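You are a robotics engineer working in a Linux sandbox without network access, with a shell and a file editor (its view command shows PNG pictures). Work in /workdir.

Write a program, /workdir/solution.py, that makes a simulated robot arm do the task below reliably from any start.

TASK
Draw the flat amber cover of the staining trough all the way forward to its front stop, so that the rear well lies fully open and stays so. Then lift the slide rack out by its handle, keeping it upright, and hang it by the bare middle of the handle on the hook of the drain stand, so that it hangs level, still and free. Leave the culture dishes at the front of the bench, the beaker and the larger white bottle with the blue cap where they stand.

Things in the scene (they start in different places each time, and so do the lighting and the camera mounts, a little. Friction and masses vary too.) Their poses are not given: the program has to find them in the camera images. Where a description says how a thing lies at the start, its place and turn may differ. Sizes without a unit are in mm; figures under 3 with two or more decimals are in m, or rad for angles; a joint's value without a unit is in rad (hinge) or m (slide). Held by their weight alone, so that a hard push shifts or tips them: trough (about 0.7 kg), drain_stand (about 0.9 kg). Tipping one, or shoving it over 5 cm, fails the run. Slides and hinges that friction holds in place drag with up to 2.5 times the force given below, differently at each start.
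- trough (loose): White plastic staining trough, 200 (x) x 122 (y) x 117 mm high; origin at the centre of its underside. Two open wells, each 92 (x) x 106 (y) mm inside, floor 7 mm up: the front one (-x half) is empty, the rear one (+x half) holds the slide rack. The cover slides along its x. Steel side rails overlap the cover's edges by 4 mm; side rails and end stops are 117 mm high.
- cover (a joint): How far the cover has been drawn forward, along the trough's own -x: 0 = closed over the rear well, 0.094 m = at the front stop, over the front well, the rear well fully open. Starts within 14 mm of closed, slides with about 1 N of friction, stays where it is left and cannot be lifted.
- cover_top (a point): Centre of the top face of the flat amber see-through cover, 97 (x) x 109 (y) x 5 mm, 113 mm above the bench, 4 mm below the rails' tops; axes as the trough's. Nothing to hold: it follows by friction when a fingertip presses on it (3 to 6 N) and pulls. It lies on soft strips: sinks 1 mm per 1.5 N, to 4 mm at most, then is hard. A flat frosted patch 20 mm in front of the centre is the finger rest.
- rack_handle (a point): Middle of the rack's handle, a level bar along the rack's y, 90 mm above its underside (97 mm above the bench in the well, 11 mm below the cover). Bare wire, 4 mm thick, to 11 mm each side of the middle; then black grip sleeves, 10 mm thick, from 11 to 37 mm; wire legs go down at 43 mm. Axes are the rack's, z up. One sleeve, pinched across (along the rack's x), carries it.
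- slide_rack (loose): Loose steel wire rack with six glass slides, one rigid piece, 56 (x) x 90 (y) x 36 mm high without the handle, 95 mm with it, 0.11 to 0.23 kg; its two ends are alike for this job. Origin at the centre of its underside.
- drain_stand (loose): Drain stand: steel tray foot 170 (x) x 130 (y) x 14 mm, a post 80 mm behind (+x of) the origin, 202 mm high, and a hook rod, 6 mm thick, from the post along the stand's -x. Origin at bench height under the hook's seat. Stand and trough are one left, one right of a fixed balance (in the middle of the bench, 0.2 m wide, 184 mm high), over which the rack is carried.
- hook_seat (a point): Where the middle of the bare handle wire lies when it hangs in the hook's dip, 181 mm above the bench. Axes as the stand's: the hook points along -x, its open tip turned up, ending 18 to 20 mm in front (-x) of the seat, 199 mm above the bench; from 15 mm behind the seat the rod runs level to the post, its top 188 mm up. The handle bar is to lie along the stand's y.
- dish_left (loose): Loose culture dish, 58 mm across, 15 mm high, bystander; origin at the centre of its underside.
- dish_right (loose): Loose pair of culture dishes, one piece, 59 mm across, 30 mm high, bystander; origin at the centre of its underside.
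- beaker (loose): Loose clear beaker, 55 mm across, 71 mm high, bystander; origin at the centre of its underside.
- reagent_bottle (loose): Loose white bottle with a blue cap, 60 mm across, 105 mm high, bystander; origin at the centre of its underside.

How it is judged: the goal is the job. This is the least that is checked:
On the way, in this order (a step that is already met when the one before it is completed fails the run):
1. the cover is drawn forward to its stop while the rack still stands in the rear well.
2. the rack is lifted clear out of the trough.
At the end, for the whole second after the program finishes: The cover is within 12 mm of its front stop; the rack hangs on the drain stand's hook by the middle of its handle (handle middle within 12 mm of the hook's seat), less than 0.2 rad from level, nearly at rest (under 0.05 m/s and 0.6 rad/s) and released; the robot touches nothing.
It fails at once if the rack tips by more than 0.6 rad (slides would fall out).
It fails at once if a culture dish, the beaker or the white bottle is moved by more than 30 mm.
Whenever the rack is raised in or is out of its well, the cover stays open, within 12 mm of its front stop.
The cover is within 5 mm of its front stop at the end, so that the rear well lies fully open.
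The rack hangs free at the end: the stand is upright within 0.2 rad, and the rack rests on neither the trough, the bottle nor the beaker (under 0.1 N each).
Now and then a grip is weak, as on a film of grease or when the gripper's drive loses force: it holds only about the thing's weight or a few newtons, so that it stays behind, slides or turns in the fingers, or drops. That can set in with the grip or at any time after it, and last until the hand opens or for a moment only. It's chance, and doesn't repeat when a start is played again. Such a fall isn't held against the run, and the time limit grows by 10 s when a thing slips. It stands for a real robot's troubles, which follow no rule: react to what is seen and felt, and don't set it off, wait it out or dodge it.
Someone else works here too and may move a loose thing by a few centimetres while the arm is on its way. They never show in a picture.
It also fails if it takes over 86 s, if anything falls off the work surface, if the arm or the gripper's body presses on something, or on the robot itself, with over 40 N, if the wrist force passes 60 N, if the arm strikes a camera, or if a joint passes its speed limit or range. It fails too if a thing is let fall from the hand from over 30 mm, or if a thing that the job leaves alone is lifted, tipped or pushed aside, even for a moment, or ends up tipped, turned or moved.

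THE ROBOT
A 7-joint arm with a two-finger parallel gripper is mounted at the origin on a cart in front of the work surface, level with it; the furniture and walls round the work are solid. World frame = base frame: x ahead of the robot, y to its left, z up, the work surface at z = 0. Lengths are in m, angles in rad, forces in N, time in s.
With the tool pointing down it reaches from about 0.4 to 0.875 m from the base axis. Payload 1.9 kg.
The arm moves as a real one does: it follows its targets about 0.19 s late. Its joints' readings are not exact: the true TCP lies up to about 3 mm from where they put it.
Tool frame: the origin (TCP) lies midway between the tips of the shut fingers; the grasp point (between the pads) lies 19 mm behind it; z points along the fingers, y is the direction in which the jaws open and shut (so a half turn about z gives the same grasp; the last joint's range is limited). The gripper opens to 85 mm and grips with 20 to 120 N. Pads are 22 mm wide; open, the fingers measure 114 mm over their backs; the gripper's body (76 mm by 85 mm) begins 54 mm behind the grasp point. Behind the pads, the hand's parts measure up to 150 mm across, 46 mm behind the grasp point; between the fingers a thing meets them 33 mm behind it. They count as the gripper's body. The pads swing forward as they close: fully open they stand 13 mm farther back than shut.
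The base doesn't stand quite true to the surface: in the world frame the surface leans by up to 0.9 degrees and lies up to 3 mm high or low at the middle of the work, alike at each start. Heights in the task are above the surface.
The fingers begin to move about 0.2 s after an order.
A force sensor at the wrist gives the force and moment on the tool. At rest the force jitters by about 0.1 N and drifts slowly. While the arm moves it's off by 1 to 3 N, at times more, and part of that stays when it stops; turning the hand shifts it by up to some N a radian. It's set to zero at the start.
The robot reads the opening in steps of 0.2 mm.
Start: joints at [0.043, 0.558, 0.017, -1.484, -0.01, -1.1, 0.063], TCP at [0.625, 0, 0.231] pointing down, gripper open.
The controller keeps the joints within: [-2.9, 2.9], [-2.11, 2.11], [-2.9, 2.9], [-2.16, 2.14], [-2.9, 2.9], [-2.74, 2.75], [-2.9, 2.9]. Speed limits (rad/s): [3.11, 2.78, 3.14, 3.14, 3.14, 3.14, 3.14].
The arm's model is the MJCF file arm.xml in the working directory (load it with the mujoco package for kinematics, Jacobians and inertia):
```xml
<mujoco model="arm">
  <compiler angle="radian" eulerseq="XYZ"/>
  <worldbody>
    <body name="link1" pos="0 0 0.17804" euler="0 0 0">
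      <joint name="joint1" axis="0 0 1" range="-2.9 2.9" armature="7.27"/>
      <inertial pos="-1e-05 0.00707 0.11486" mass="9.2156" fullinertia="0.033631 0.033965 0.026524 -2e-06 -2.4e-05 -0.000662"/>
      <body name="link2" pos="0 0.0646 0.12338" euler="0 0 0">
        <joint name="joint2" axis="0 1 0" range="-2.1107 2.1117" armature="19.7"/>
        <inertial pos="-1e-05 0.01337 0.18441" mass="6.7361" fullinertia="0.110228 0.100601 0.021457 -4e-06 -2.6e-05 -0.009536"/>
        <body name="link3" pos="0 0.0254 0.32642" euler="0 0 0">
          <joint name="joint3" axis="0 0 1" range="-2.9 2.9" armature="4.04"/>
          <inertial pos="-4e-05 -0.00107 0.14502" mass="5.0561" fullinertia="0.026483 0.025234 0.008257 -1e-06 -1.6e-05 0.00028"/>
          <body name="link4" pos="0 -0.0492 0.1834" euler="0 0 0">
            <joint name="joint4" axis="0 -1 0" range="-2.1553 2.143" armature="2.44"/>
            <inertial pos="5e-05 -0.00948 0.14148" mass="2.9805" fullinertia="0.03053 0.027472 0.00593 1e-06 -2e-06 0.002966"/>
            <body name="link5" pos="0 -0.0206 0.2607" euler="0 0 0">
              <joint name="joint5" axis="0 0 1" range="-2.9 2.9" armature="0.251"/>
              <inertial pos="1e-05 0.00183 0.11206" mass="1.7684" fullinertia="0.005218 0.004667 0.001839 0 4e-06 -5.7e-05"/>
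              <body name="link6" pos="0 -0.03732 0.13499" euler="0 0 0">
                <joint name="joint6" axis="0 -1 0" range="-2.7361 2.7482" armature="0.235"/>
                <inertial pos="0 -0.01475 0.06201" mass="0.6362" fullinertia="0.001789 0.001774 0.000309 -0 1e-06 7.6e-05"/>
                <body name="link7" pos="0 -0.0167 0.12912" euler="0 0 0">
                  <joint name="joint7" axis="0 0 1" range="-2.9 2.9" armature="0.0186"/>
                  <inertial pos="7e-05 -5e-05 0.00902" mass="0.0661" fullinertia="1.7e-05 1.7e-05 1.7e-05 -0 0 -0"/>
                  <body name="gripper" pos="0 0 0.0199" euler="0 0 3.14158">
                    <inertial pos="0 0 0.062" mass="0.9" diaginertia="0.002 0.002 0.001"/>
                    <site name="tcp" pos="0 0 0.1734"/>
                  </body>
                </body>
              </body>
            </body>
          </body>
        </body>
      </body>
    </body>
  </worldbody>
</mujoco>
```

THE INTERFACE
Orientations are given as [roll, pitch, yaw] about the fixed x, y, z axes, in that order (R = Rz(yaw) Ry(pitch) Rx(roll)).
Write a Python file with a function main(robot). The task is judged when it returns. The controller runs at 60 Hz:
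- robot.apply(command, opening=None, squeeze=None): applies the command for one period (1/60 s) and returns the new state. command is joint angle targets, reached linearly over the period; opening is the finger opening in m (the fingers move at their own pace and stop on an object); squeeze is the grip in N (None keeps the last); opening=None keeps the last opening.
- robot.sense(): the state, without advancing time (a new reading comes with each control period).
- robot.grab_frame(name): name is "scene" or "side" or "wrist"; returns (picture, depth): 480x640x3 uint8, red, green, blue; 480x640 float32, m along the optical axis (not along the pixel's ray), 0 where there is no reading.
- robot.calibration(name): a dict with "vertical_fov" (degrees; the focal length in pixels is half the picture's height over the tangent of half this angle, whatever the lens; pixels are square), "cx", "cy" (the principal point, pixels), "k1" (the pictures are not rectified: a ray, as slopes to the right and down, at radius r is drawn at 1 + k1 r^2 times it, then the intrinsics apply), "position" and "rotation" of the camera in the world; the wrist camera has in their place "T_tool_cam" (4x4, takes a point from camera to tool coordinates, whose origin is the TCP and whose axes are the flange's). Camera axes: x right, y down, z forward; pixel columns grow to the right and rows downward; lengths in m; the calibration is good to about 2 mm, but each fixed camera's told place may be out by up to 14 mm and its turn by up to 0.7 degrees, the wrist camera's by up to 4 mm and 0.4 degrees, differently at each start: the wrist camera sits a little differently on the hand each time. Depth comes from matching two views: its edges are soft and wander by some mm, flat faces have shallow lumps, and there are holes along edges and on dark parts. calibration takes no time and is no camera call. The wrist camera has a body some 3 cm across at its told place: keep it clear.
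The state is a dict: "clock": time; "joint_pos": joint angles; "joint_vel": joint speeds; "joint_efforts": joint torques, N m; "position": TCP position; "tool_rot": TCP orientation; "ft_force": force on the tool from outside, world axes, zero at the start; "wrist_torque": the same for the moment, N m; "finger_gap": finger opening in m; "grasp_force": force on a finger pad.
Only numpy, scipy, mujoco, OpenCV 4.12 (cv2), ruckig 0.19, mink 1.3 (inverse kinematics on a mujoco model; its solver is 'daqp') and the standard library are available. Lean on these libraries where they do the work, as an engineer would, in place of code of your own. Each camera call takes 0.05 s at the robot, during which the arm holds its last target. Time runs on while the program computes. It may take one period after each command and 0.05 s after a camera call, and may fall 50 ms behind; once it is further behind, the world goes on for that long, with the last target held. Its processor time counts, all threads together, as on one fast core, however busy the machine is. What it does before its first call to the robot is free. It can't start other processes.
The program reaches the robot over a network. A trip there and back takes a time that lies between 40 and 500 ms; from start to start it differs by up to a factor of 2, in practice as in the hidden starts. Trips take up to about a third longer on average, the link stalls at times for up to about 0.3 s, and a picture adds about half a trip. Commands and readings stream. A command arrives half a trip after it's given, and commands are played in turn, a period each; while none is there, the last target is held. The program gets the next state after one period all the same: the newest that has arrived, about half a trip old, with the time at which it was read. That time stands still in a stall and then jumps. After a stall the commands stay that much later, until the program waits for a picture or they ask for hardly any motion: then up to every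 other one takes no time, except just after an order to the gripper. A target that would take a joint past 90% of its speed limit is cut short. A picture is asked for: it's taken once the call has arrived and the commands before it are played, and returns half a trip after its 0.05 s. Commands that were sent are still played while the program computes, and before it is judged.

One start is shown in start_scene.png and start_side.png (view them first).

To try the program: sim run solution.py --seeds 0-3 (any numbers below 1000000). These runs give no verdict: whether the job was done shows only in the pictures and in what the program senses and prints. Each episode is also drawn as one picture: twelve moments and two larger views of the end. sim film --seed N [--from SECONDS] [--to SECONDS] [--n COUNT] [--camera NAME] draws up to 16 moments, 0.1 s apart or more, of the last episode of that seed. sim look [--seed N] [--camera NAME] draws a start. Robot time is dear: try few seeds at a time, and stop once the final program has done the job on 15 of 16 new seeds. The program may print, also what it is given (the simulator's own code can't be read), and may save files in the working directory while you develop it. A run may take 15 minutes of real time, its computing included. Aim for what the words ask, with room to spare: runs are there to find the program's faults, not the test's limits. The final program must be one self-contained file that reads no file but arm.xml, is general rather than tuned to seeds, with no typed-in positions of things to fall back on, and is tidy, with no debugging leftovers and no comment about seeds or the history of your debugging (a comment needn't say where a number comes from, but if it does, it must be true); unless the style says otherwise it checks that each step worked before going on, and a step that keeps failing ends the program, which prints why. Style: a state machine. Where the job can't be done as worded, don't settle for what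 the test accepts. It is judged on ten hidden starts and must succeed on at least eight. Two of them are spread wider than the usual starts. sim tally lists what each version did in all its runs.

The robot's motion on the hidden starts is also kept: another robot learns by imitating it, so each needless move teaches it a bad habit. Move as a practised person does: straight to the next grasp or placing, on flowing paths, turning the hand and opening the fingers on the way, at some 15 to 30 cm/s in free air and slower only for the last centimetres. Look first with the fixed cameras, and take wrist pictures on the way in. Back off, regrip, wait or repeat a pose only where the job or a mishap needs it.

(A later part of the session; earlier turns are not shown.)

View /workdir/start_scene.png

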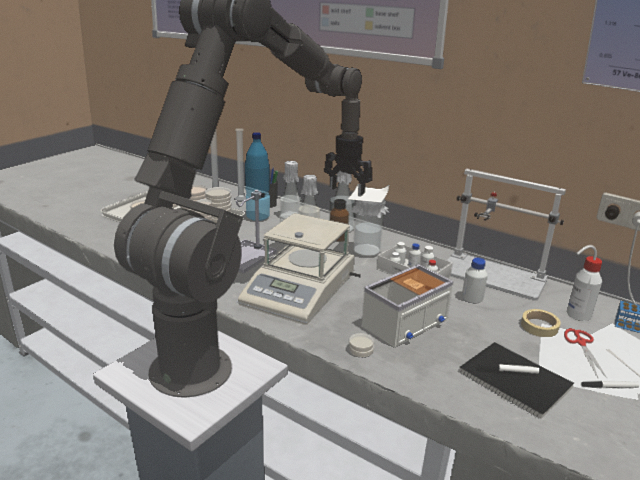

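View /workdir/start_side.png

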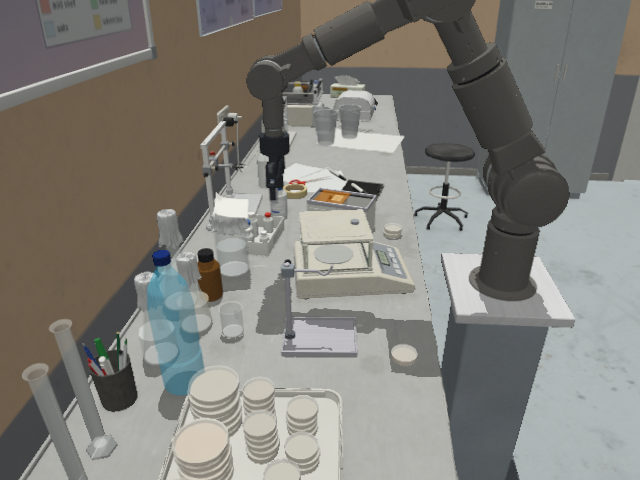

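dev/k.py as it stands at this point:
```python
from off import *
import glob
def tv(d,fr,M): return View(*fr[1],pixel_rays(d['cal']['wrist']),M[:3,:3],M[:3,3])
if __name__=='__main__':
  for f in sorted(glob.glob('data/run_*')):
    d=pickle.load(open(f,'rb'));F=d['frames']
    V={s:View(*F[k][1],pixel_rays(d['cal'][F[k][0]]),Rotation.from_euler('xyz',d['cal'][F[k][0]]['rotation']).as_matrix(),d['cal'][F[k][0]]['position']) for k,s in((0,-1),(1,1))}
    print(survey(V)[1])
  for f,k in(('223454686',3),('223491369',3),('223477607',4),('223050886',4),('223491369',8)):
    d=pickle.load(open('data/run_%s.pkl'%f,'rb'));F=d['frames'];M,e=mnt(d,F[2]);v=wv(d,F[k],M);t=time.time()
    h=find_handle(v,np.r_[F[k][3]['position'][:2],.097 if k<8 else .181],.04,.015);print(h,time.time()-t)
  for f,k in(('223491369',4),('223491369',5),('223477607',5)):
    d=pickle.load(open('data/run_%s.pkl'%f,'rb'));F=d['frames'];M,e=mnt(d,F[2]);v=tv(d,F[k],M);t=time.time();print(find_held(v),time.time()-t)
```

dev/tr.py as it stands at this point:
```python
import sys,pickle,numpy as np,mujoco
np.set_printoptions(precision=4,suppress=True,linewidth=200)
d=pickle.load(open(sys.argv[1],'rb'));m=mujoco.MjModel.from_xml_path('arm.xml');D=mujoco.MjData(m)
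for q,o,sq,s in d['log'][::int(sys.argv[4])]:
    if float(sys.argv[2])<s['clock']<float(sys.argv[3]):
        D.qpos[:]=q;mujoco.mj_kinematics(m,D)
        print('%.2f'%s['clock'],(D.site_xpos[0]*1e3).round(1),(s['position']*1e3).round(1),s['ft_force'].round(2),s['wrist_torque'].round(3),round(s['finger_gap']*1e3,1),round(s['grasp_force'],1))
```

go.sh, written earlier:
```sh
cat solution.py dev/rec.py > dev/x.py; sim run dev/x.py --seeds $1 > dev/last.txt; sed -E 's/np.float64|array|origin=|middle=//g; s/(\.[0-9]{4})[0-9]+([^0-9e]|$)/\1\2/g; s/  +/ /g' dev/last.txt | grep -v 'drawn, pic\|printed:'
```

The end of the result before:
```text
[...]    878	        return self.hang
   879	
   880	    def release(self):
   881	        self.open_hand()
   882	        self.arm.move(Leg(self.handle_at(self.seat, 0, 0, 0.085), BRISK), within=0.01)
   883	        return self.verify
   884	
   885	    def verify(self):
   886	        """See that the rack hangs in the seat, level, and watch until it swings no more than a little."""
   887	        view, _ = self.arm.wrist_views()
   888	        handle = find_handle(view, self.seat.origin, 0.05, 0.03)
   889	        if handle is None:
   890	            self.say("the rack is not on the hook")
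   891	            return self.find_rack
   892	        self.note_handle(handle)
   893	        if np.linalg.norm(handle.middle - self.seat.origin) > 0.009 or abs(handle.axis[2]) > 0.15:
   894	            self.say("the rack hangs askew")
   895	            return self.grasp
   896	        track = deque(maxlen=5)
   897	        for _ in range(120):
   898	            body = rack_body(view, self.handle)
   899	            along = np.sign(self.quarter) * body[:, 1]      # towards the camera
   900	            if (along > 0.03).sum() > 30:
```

```bash
cd /workdir; cat > dev/inj.py <<'E'

class Job2(Job):
    n=0;m=0
    def carry(self):
        if self.n: return super().carry()
        self.n=1;arm=self.arm;lid=self.trough.origin[1]<0
        up=self.raised(.2)
        if lid: p=np.r_[.505,0,up[2]+.005,up[3]+.25,0]
        else: p=self.handle_at(self.seat,-.125,0,.14)
        arm.move(Leg(up,.16,.03),Leg(p),within=.003)
        if not lid: arm.move(Leg(np.r_[p[:2],.11,p[3:]]),within=.003)
        arm.move(Leg(self.raised(-.07),.02),bump=3)
        self.open_hand();arm.move(Leg(np.r_[p[:2],.3,p[3:]]))
        if lid: arm.move(Leg(arm.pose+[0,.09,0,0,0]))
        return self.find_rack
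    def verify(self):
        r=super().verify()
        if r is None and not self.m and self.trough.origin[1]>0:
            self.m=1;return self.grasp
        return r
def main(robot): Job2(robot).run()
E
cat solution.py dev/inj.py dev/rec.py > dev/y.py; sim run dev/y.py --seeds 4-5
```

```bash
cd /workdir; sh dev/go.sh 8-9
```

```text
seed 4: ran (20.11 s, 0.85 s of it while the program computed)
  peaks (forces smoothed over 0.04 s; joint_speed as a share of its limit): {'wrist_N': 7.06, 'joint_speed': 0.31}
  printed:
      0.0 s  look_around
      0.0 s  reach_cover
      2.3 s  draw_cover
      5.9 s  check_well
      7.3 s  grasp
      8.8 s  try_hold
      9.5 s  carry
     17.8 s  find_rack
     18.6 s  giving up: the rack has fallen over
    data/run_224670844.pkl
seed 5: ran (36.93 s, 0.86 s of it while the program computed)
  peaks (forces smoothed over 0.04 s; joint_speed as a share of its limit): {'wrist_N': 29.11, 'joint_speed': 0.46}
  printed:
      0.0 s  look_around
      0.0 s  reach_cover
      2.8 s  draw_cover
      6.5 s  check_well
      8.0 s  grasp
      9.6 s  try_hold
     10.2 s  carry
     19.5 s  find_rack
     21.7 s  grasp
     23.4 s  try_hold
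     24.1 s  the rack slips
     24.1 s  set_back
     24.5 s  find_rack
     26.3 s  grasp
     28.1 s  try_hold
     28.8 s  carry
     30.2 s  sight_hook
     30.4 s  approach_hook
     31.6 s  hang
     33.4 s  check_seat
     33.5 s  release
     34.8 s  verify
     35.5 s  done: the cover is open and the rack hangs on the hook
    data/run_224733885.pkl
seed 4 drawn, picture: /workdir/pics/film_31_4.png
seed 5 drawn, picture: /workdir/pics/film_31_5.png
2 run
```

```text
seed 8: ran (22.68 s, 0.79 s of it while the program computed)
 peaks (forces smoothed over 0.04 s; joint_speed as a share of its limit): {'wrist_N': 10.97, 'joint_speed': 0.54}; upsets: ['drain_stand was moved 16 mm at 15.9 s']
 0.0 s look_around
 0.0 s reach_cover
 2.4 s draw_cover
 5.8 s check_well
 7.3 s grasp
 8.8 s try_hold
 9.4 s carry
 13.2 s sight_hook
 13.4 s approach_hook
 14.7 s hang
 16.8 s check_seat
 17.0 s the handle is not in the hook's dip
 18.0 s hang
 19.1 s check_seat
 19.2 s release
 20.5 s verify
 21.2 s done: the cover is open and the rack hangs on the hook
 data/run_224817047.pkl
seed 9: ran (23.25 s, 0.9 s of it while the program computed)
 peaks (forces smoothed over 0.04 s; joint_speed as a share of its limit): {'wrist_N': 21.07, 'joint_speed': 0.36}; upsets: ['drain_stand was moved 22 mm at 15.1 s']
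 0.0 s look_around
 0.0 s reach_cover
 2.3 s draw_cover
 5.7 s check_well
 7.1 s grasp
 8.6 s try_hold
 9.2 s carry
 12.6 s sight_hook
 12.7 s approach_hook
 13.9 s hang
 16.0 s check_seat
 16.1 s the handle is not in the hook's dip
 16.9 s hang
 18.2 s check_seat
 18.3 s release
 19.6 s verify
 21.8 s done: the cover is open and the rack hangs on the hook
 data/run_224854480.pkl
2 run
```

View /workdir/pics/film_31_4.png

```bash
cd /workdir; cat > dev/k5.py <<'E'
from k import *
d=pickle.load(open('data/run_224670844.pkl','rb'));F=d['frames'];M,e=mnt(d,F[2]);v=wv(d,F[-1],M)
h=find_handle(v,np.r_[F[-1][3]['position'][:2],.15],.25,.14);print(h)
fr=Frame(h.middle,np.arctan2(h.axis[1],h.axis[0])-np.pi/2);print(len(rack_body(v,fr)))
E
python dev/k5.py; python dev/tr.py data/run_224733885.pkl 22.6 24.3 4; python dev/tr.py data/run_224854480.pkl 15.2 19.3 8
```

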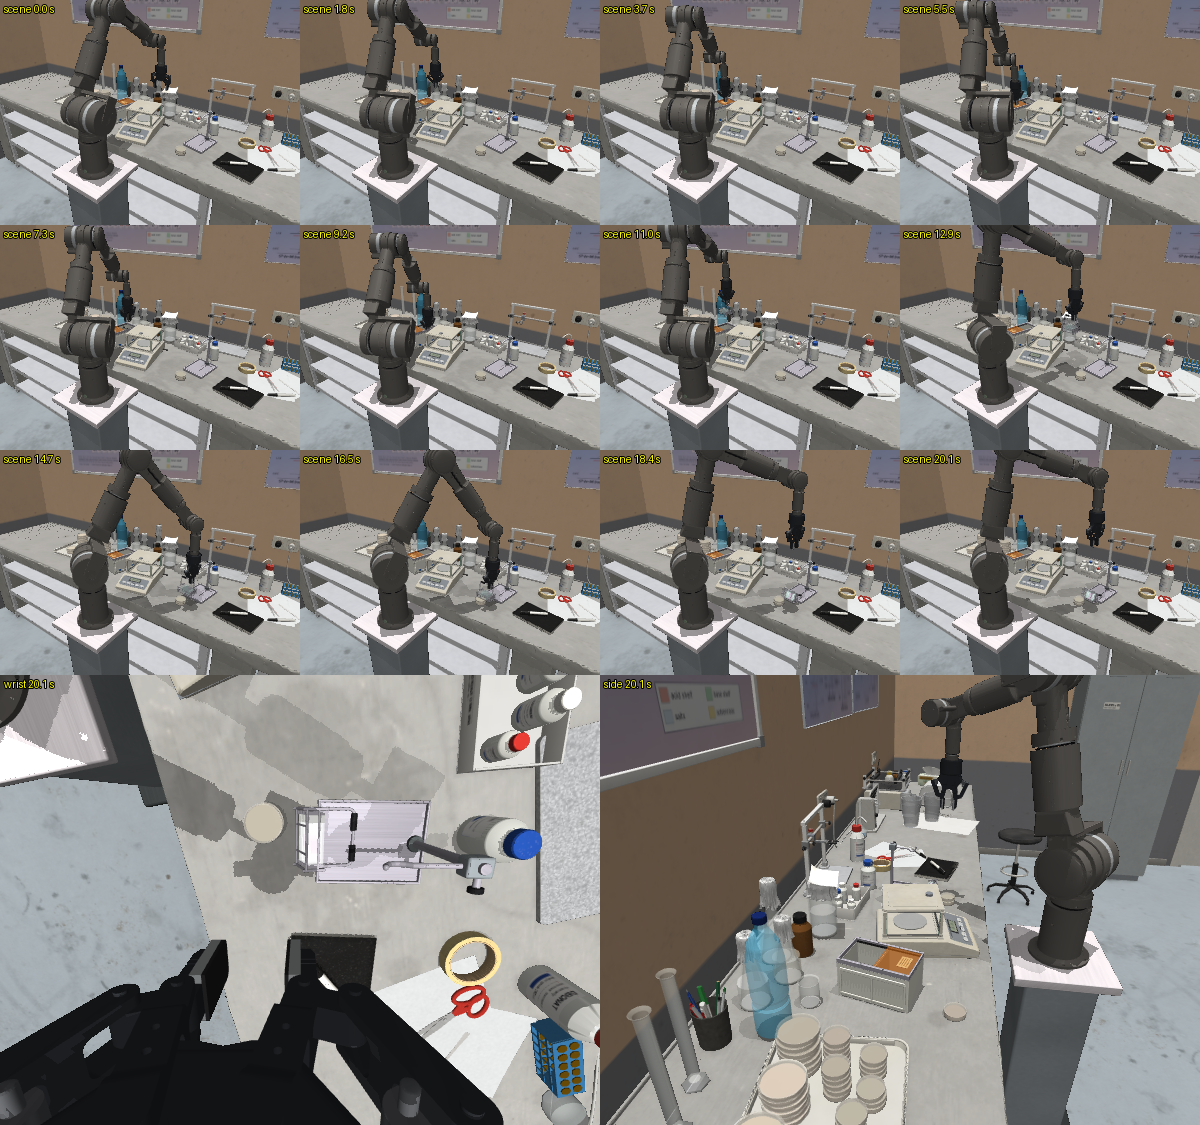

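```text
Bar(middle=array([ 0.4877, -0.3387,  0.0084]), axis=array([ 0.1921,  0.9814, -0.0003]))
0
22.67 [504.5   0.4 255. ] [504.5   0.5 269.3] [-0.14 -0.62  0.16] [-0.074  0.009  0.029] 32.0 0.0
22.73 [504.5   0.4 251. ] [504.5   0.5 265.3] [-0.29 -0.72  0.31] [-0.065  0.014  0.026] 32.0 0.0
22.80 [504.5   0.4 247.1] [504.5   0.6 261.2] [-0.3  -1.06  0.16] [-0.08   0.033  0.028] 32.0 0.0
22.87 [504.5   0.4 244. ] [504.5   0.6 257.2] [-0.33 -1.65 -0.11] [-0.077 -0.014  0.043] 32.0 0.0
22.93 [504.5   0.4 243.1] [504.5   0.6 253.1] [-0.69 -1.   -0.22] [-0.089  0.025  0.034] 32.0 0.0
23.00 [504.5   0.4 243. ] [504.4   0.6 249.2] [-0.05 -0.99 -0.68] [-0.064  0.013  0.024] 32.0 0.0
23.07 [504.5   0.4 243. ] [504.3   0.6 246.1] [ 0.22 -1.18 -1.03] [-0.081  0.009  0.033] 32.0 0.0
23.13 [504.5   0.4 243. ] [504.2   0.6 244.2] [-0.83 -1.4  -0.43] [-0.084  0.019  0.029] 32.0 0.0
23.20 [504.5   0.4 243. ] [504.3   0.7 243.4] [-0.45 -1.24 -0.05] [-0.088  0.007  0.036] 32.0 0.0
23.27 [504.5   0.4 243. ] [504.4   0.7 243.2] [-0.48 -1.33  0.13] [-0.087  0.018  0.031] 32.0 0.0
23.33 [504.5   0.4 243. ] [504.5   0.7 243.1] [-0.37 -1.18  0.13] [-0.09   0.026  0.028] 24.9 0.0
23.40 [504.5   0.4 243. ] [504.5   0.7 243.1] [-0.31 -1.39  0.21] [-0.087  0.034  0.025] 14.9 0.0
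23.47 [504.5   0.4 243. ] [504.5   0.6 243.1] [-0.68 -0.78  2.2 ] [-0.002  0.071  0.018] 7.5 68.3
23.53 [504.5   0.4 243.6] [504.6   0.3 243.2] [-0.4  -0.82  1.43] [-0.008  0.04   0.032] 7.5 68.2
23.60 [504.5   0.4 246.4] [504.6   0.3 243.2] [-0.46 -1.07  1.51] [-0.009  0.037  0.034] 7.5 68.2
23.67 [504.5   0.4 252.1] [504.5   0.3 243.2] [-0.43 -1.1   1.36] [-0.02   0.034  0.026] 7.5 68.2
23.73 [504.5   0.4 259.3] [504.5   0.3 243.1] [-0.55 -1.12 -0.38] [-0.045  0.034  0.026] 9.3 15.9
23.80 [504.5   0.4 266.2] [503.6   0.2 243.2] [ 0.84 -1.72 -0.95] [-0.104 -0.136  0.035] 9.7 4.4
23.87 [504.5   0.4 271. ] [500.1  -0.  244.5] [-1.01 -0.65 -1.68] [-0.067 -0.018  0.02 ] 9.8 4.0
23.93 [504.5   0.4 272.8] [499.9  -0.1 250.2] [-1.97 -1.08 -1.52] [-0.067  0.072  0.023] 9.8 3.6
24.00 [504.5   0.4 273. ] [501.6  -0.  258.1] [-1.21 -1.4   0.61] [-0.078  0.068  0.044] 9.8 3.2
24.20 [504.5   0.4 273. ] [504.1   0.1 271.6] [-0.61 -1.35  0.39] [-0.084  0.022  0.032] 0.0 0.0
24.27 [504.5   0.4 273. ] [504.1   0.1 272.2] [-0.3  -1.43  0.  ] [-0.078  0.016  0.045] 0.0 0.0
15.32 [497.6 338.7 171.2] [499.7 340.6 182.3] [-1.04 -0.93 -2.33] [0.031 0.011 0.013] 7.5 68.2
15.46 [497.6 338.7 166.3] [500.3 340.9 177. ] [-1.29 -1.16 -2.48] [0.044 0.005 0.003] 7.5 68.2
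15.59 [498.2 339.1 167.9] [499.3 340.  171. ] [-2.46  1.46 13.7 ] [-0.075  0.131 -0.021] 7.5 69.8
15.72 [500.2 340.9 175.9] [499.5 340.  169.5] [-3.77  1.11 20.68] [-0.327  0.369 -0.078] 7.5 70.7
15.86 [500.2 340.9 175.9] [498.9 339.6 170.1] [ 0.37  3.95 16.39] [ 0.28  -0.326  0.081] 7.5 70.2
15.99 [500.2 340.9 175.9] [498.8 339.4 171.1] [ 0.34  2.44 11.02] [ 0.17  -0.278  0.067] 7.5 69.7
16.30 [500.2 340.9 177.5] [498.6 339.3 171.3] [0.28 1.84 9.64] [ 0.09  -0.295  0.063] 7.5 69.5
16.43 [500.2 340.9 184.9] [498.5 339.1 171.5] [0.49 1.55 8.44] [ 0.074 -0.347  0.077] 7.5 69.4
16.57 [500.2 340.7 192.8] [497.3 338.2 173.5] [-0.34 -1.41 -2.36] [0.066 0.003 0.007] 7.5 68.2
16.70 [500.2 336.9 197.2] [498.1 338.7 182.4] [-0.52 -0.51 -2.41] [ 0.046 -0.009  0.005] 7.5 68.2
16.83 [500.2 333.3 195.7] [499.7 338.5 192.4] [-0.52 -0.49 -1.1 ] [ 0.06  -0.002  0.012] 7.5 68.2
16.97 [499.9 333.2 195.6] [501.7 336.  196.8] [-1.01 -1.09 -1.83] [ 0.025 -0.009  0.006] 7.5 68.2
17.10 [493.3 331.5 195. ] [502.7 334.7 197.4] [-0.93 -0.98 -1.94] [0.027 0.002 0.014] 7.5 68.2
17.23 [482.1 328.7 193.9] [499.6 332.3 196.6] [-1.05 -0.53 -2.34] [ 0.047 -0.003  0.004] 7.5 68.2
17.37 [478.1 327.8 189.6] [491.5 327.2 194.9] [-0.84 -1.66 -2.08] [ 0.022  0.005 -0.001] 7.5 68.2
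17.50 [478.  327.9 184.2] [483.8 325.7 193.8] [-0.74 -1.52 -1.14] [-0.008 -0.001  0.007] 7.5 68.2
17.63 [478.  328.  178.9] [480.1 327.  189.7] [-0.72 -1.12 -2.05] [0.017 0.013 0.011] 7.5 68.2
17.77 [477.9 328.2 173.6] [478.5 329.1 185.8] [-0.84 -1.43 -0.63] [ 0.03  -0.005  0.014] 7.5 68.2
17.90 [477.9 328.3 168.3] [476.7 330.8 178.9] [-1.45 -0.53 -1.83] [0.046 0.016 0.011] 7.5 68.2
18.03 [477.9 328.4 165.3] [476.6 330.3 172.1] [-0.58 -1.07 -1.76] [ 0.018 -0.003  0.003] 7.5 68.2
18.17 [477.9 328.4 165.3] [477.2 329.1 167.2] [-1.87 -0.87 -2.22] [-0.002 -0.01   0.014] 7.5 68.2
18.48 [477.9 328.4 165.3] [477.9 328.5 165.5] [-1.26 -0.64  0.11] [-0.019  0.053 -0.004] 7.5 68.3
18.62 [477.9 328.4 165.3] [477.9 328.5 165.5] [-0.88 -0.68 -0.23] [-0.02  -0.024  0.008] 8.1 46.1
18.75 [477.9 328.4 165.6] [478.  328.5 165.5] [-0.86 -0.65 -0.22] [-0.033 -0.009  0.005] 27.0 0.0
18.88 [478.  328.3 173. ] [478.  328.5 165.5] [-0.92 -0.7  -0.32] [-0.028 -0.01   0.004] 32.0 0.0
19.02 [478.2 328.  192. ] [477.1 327.9 165.5] [-1.03 -0.3  -0.42] [ 0.002 -0.054  0.009] 32.0 0.0
19.15 [478.4 327.6 213.3] [472.9 324.5 173.4] [-3.1  -1.57 -0.73] [-0.014  0.037  0.011] 32.0 0.0
19.28 [478.6 327.3 234.2] [476.5 324.2 195.5] [-1.32 -0.86  1.13] [-0.017 -0.025  0.005] 32.0 0.0
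```

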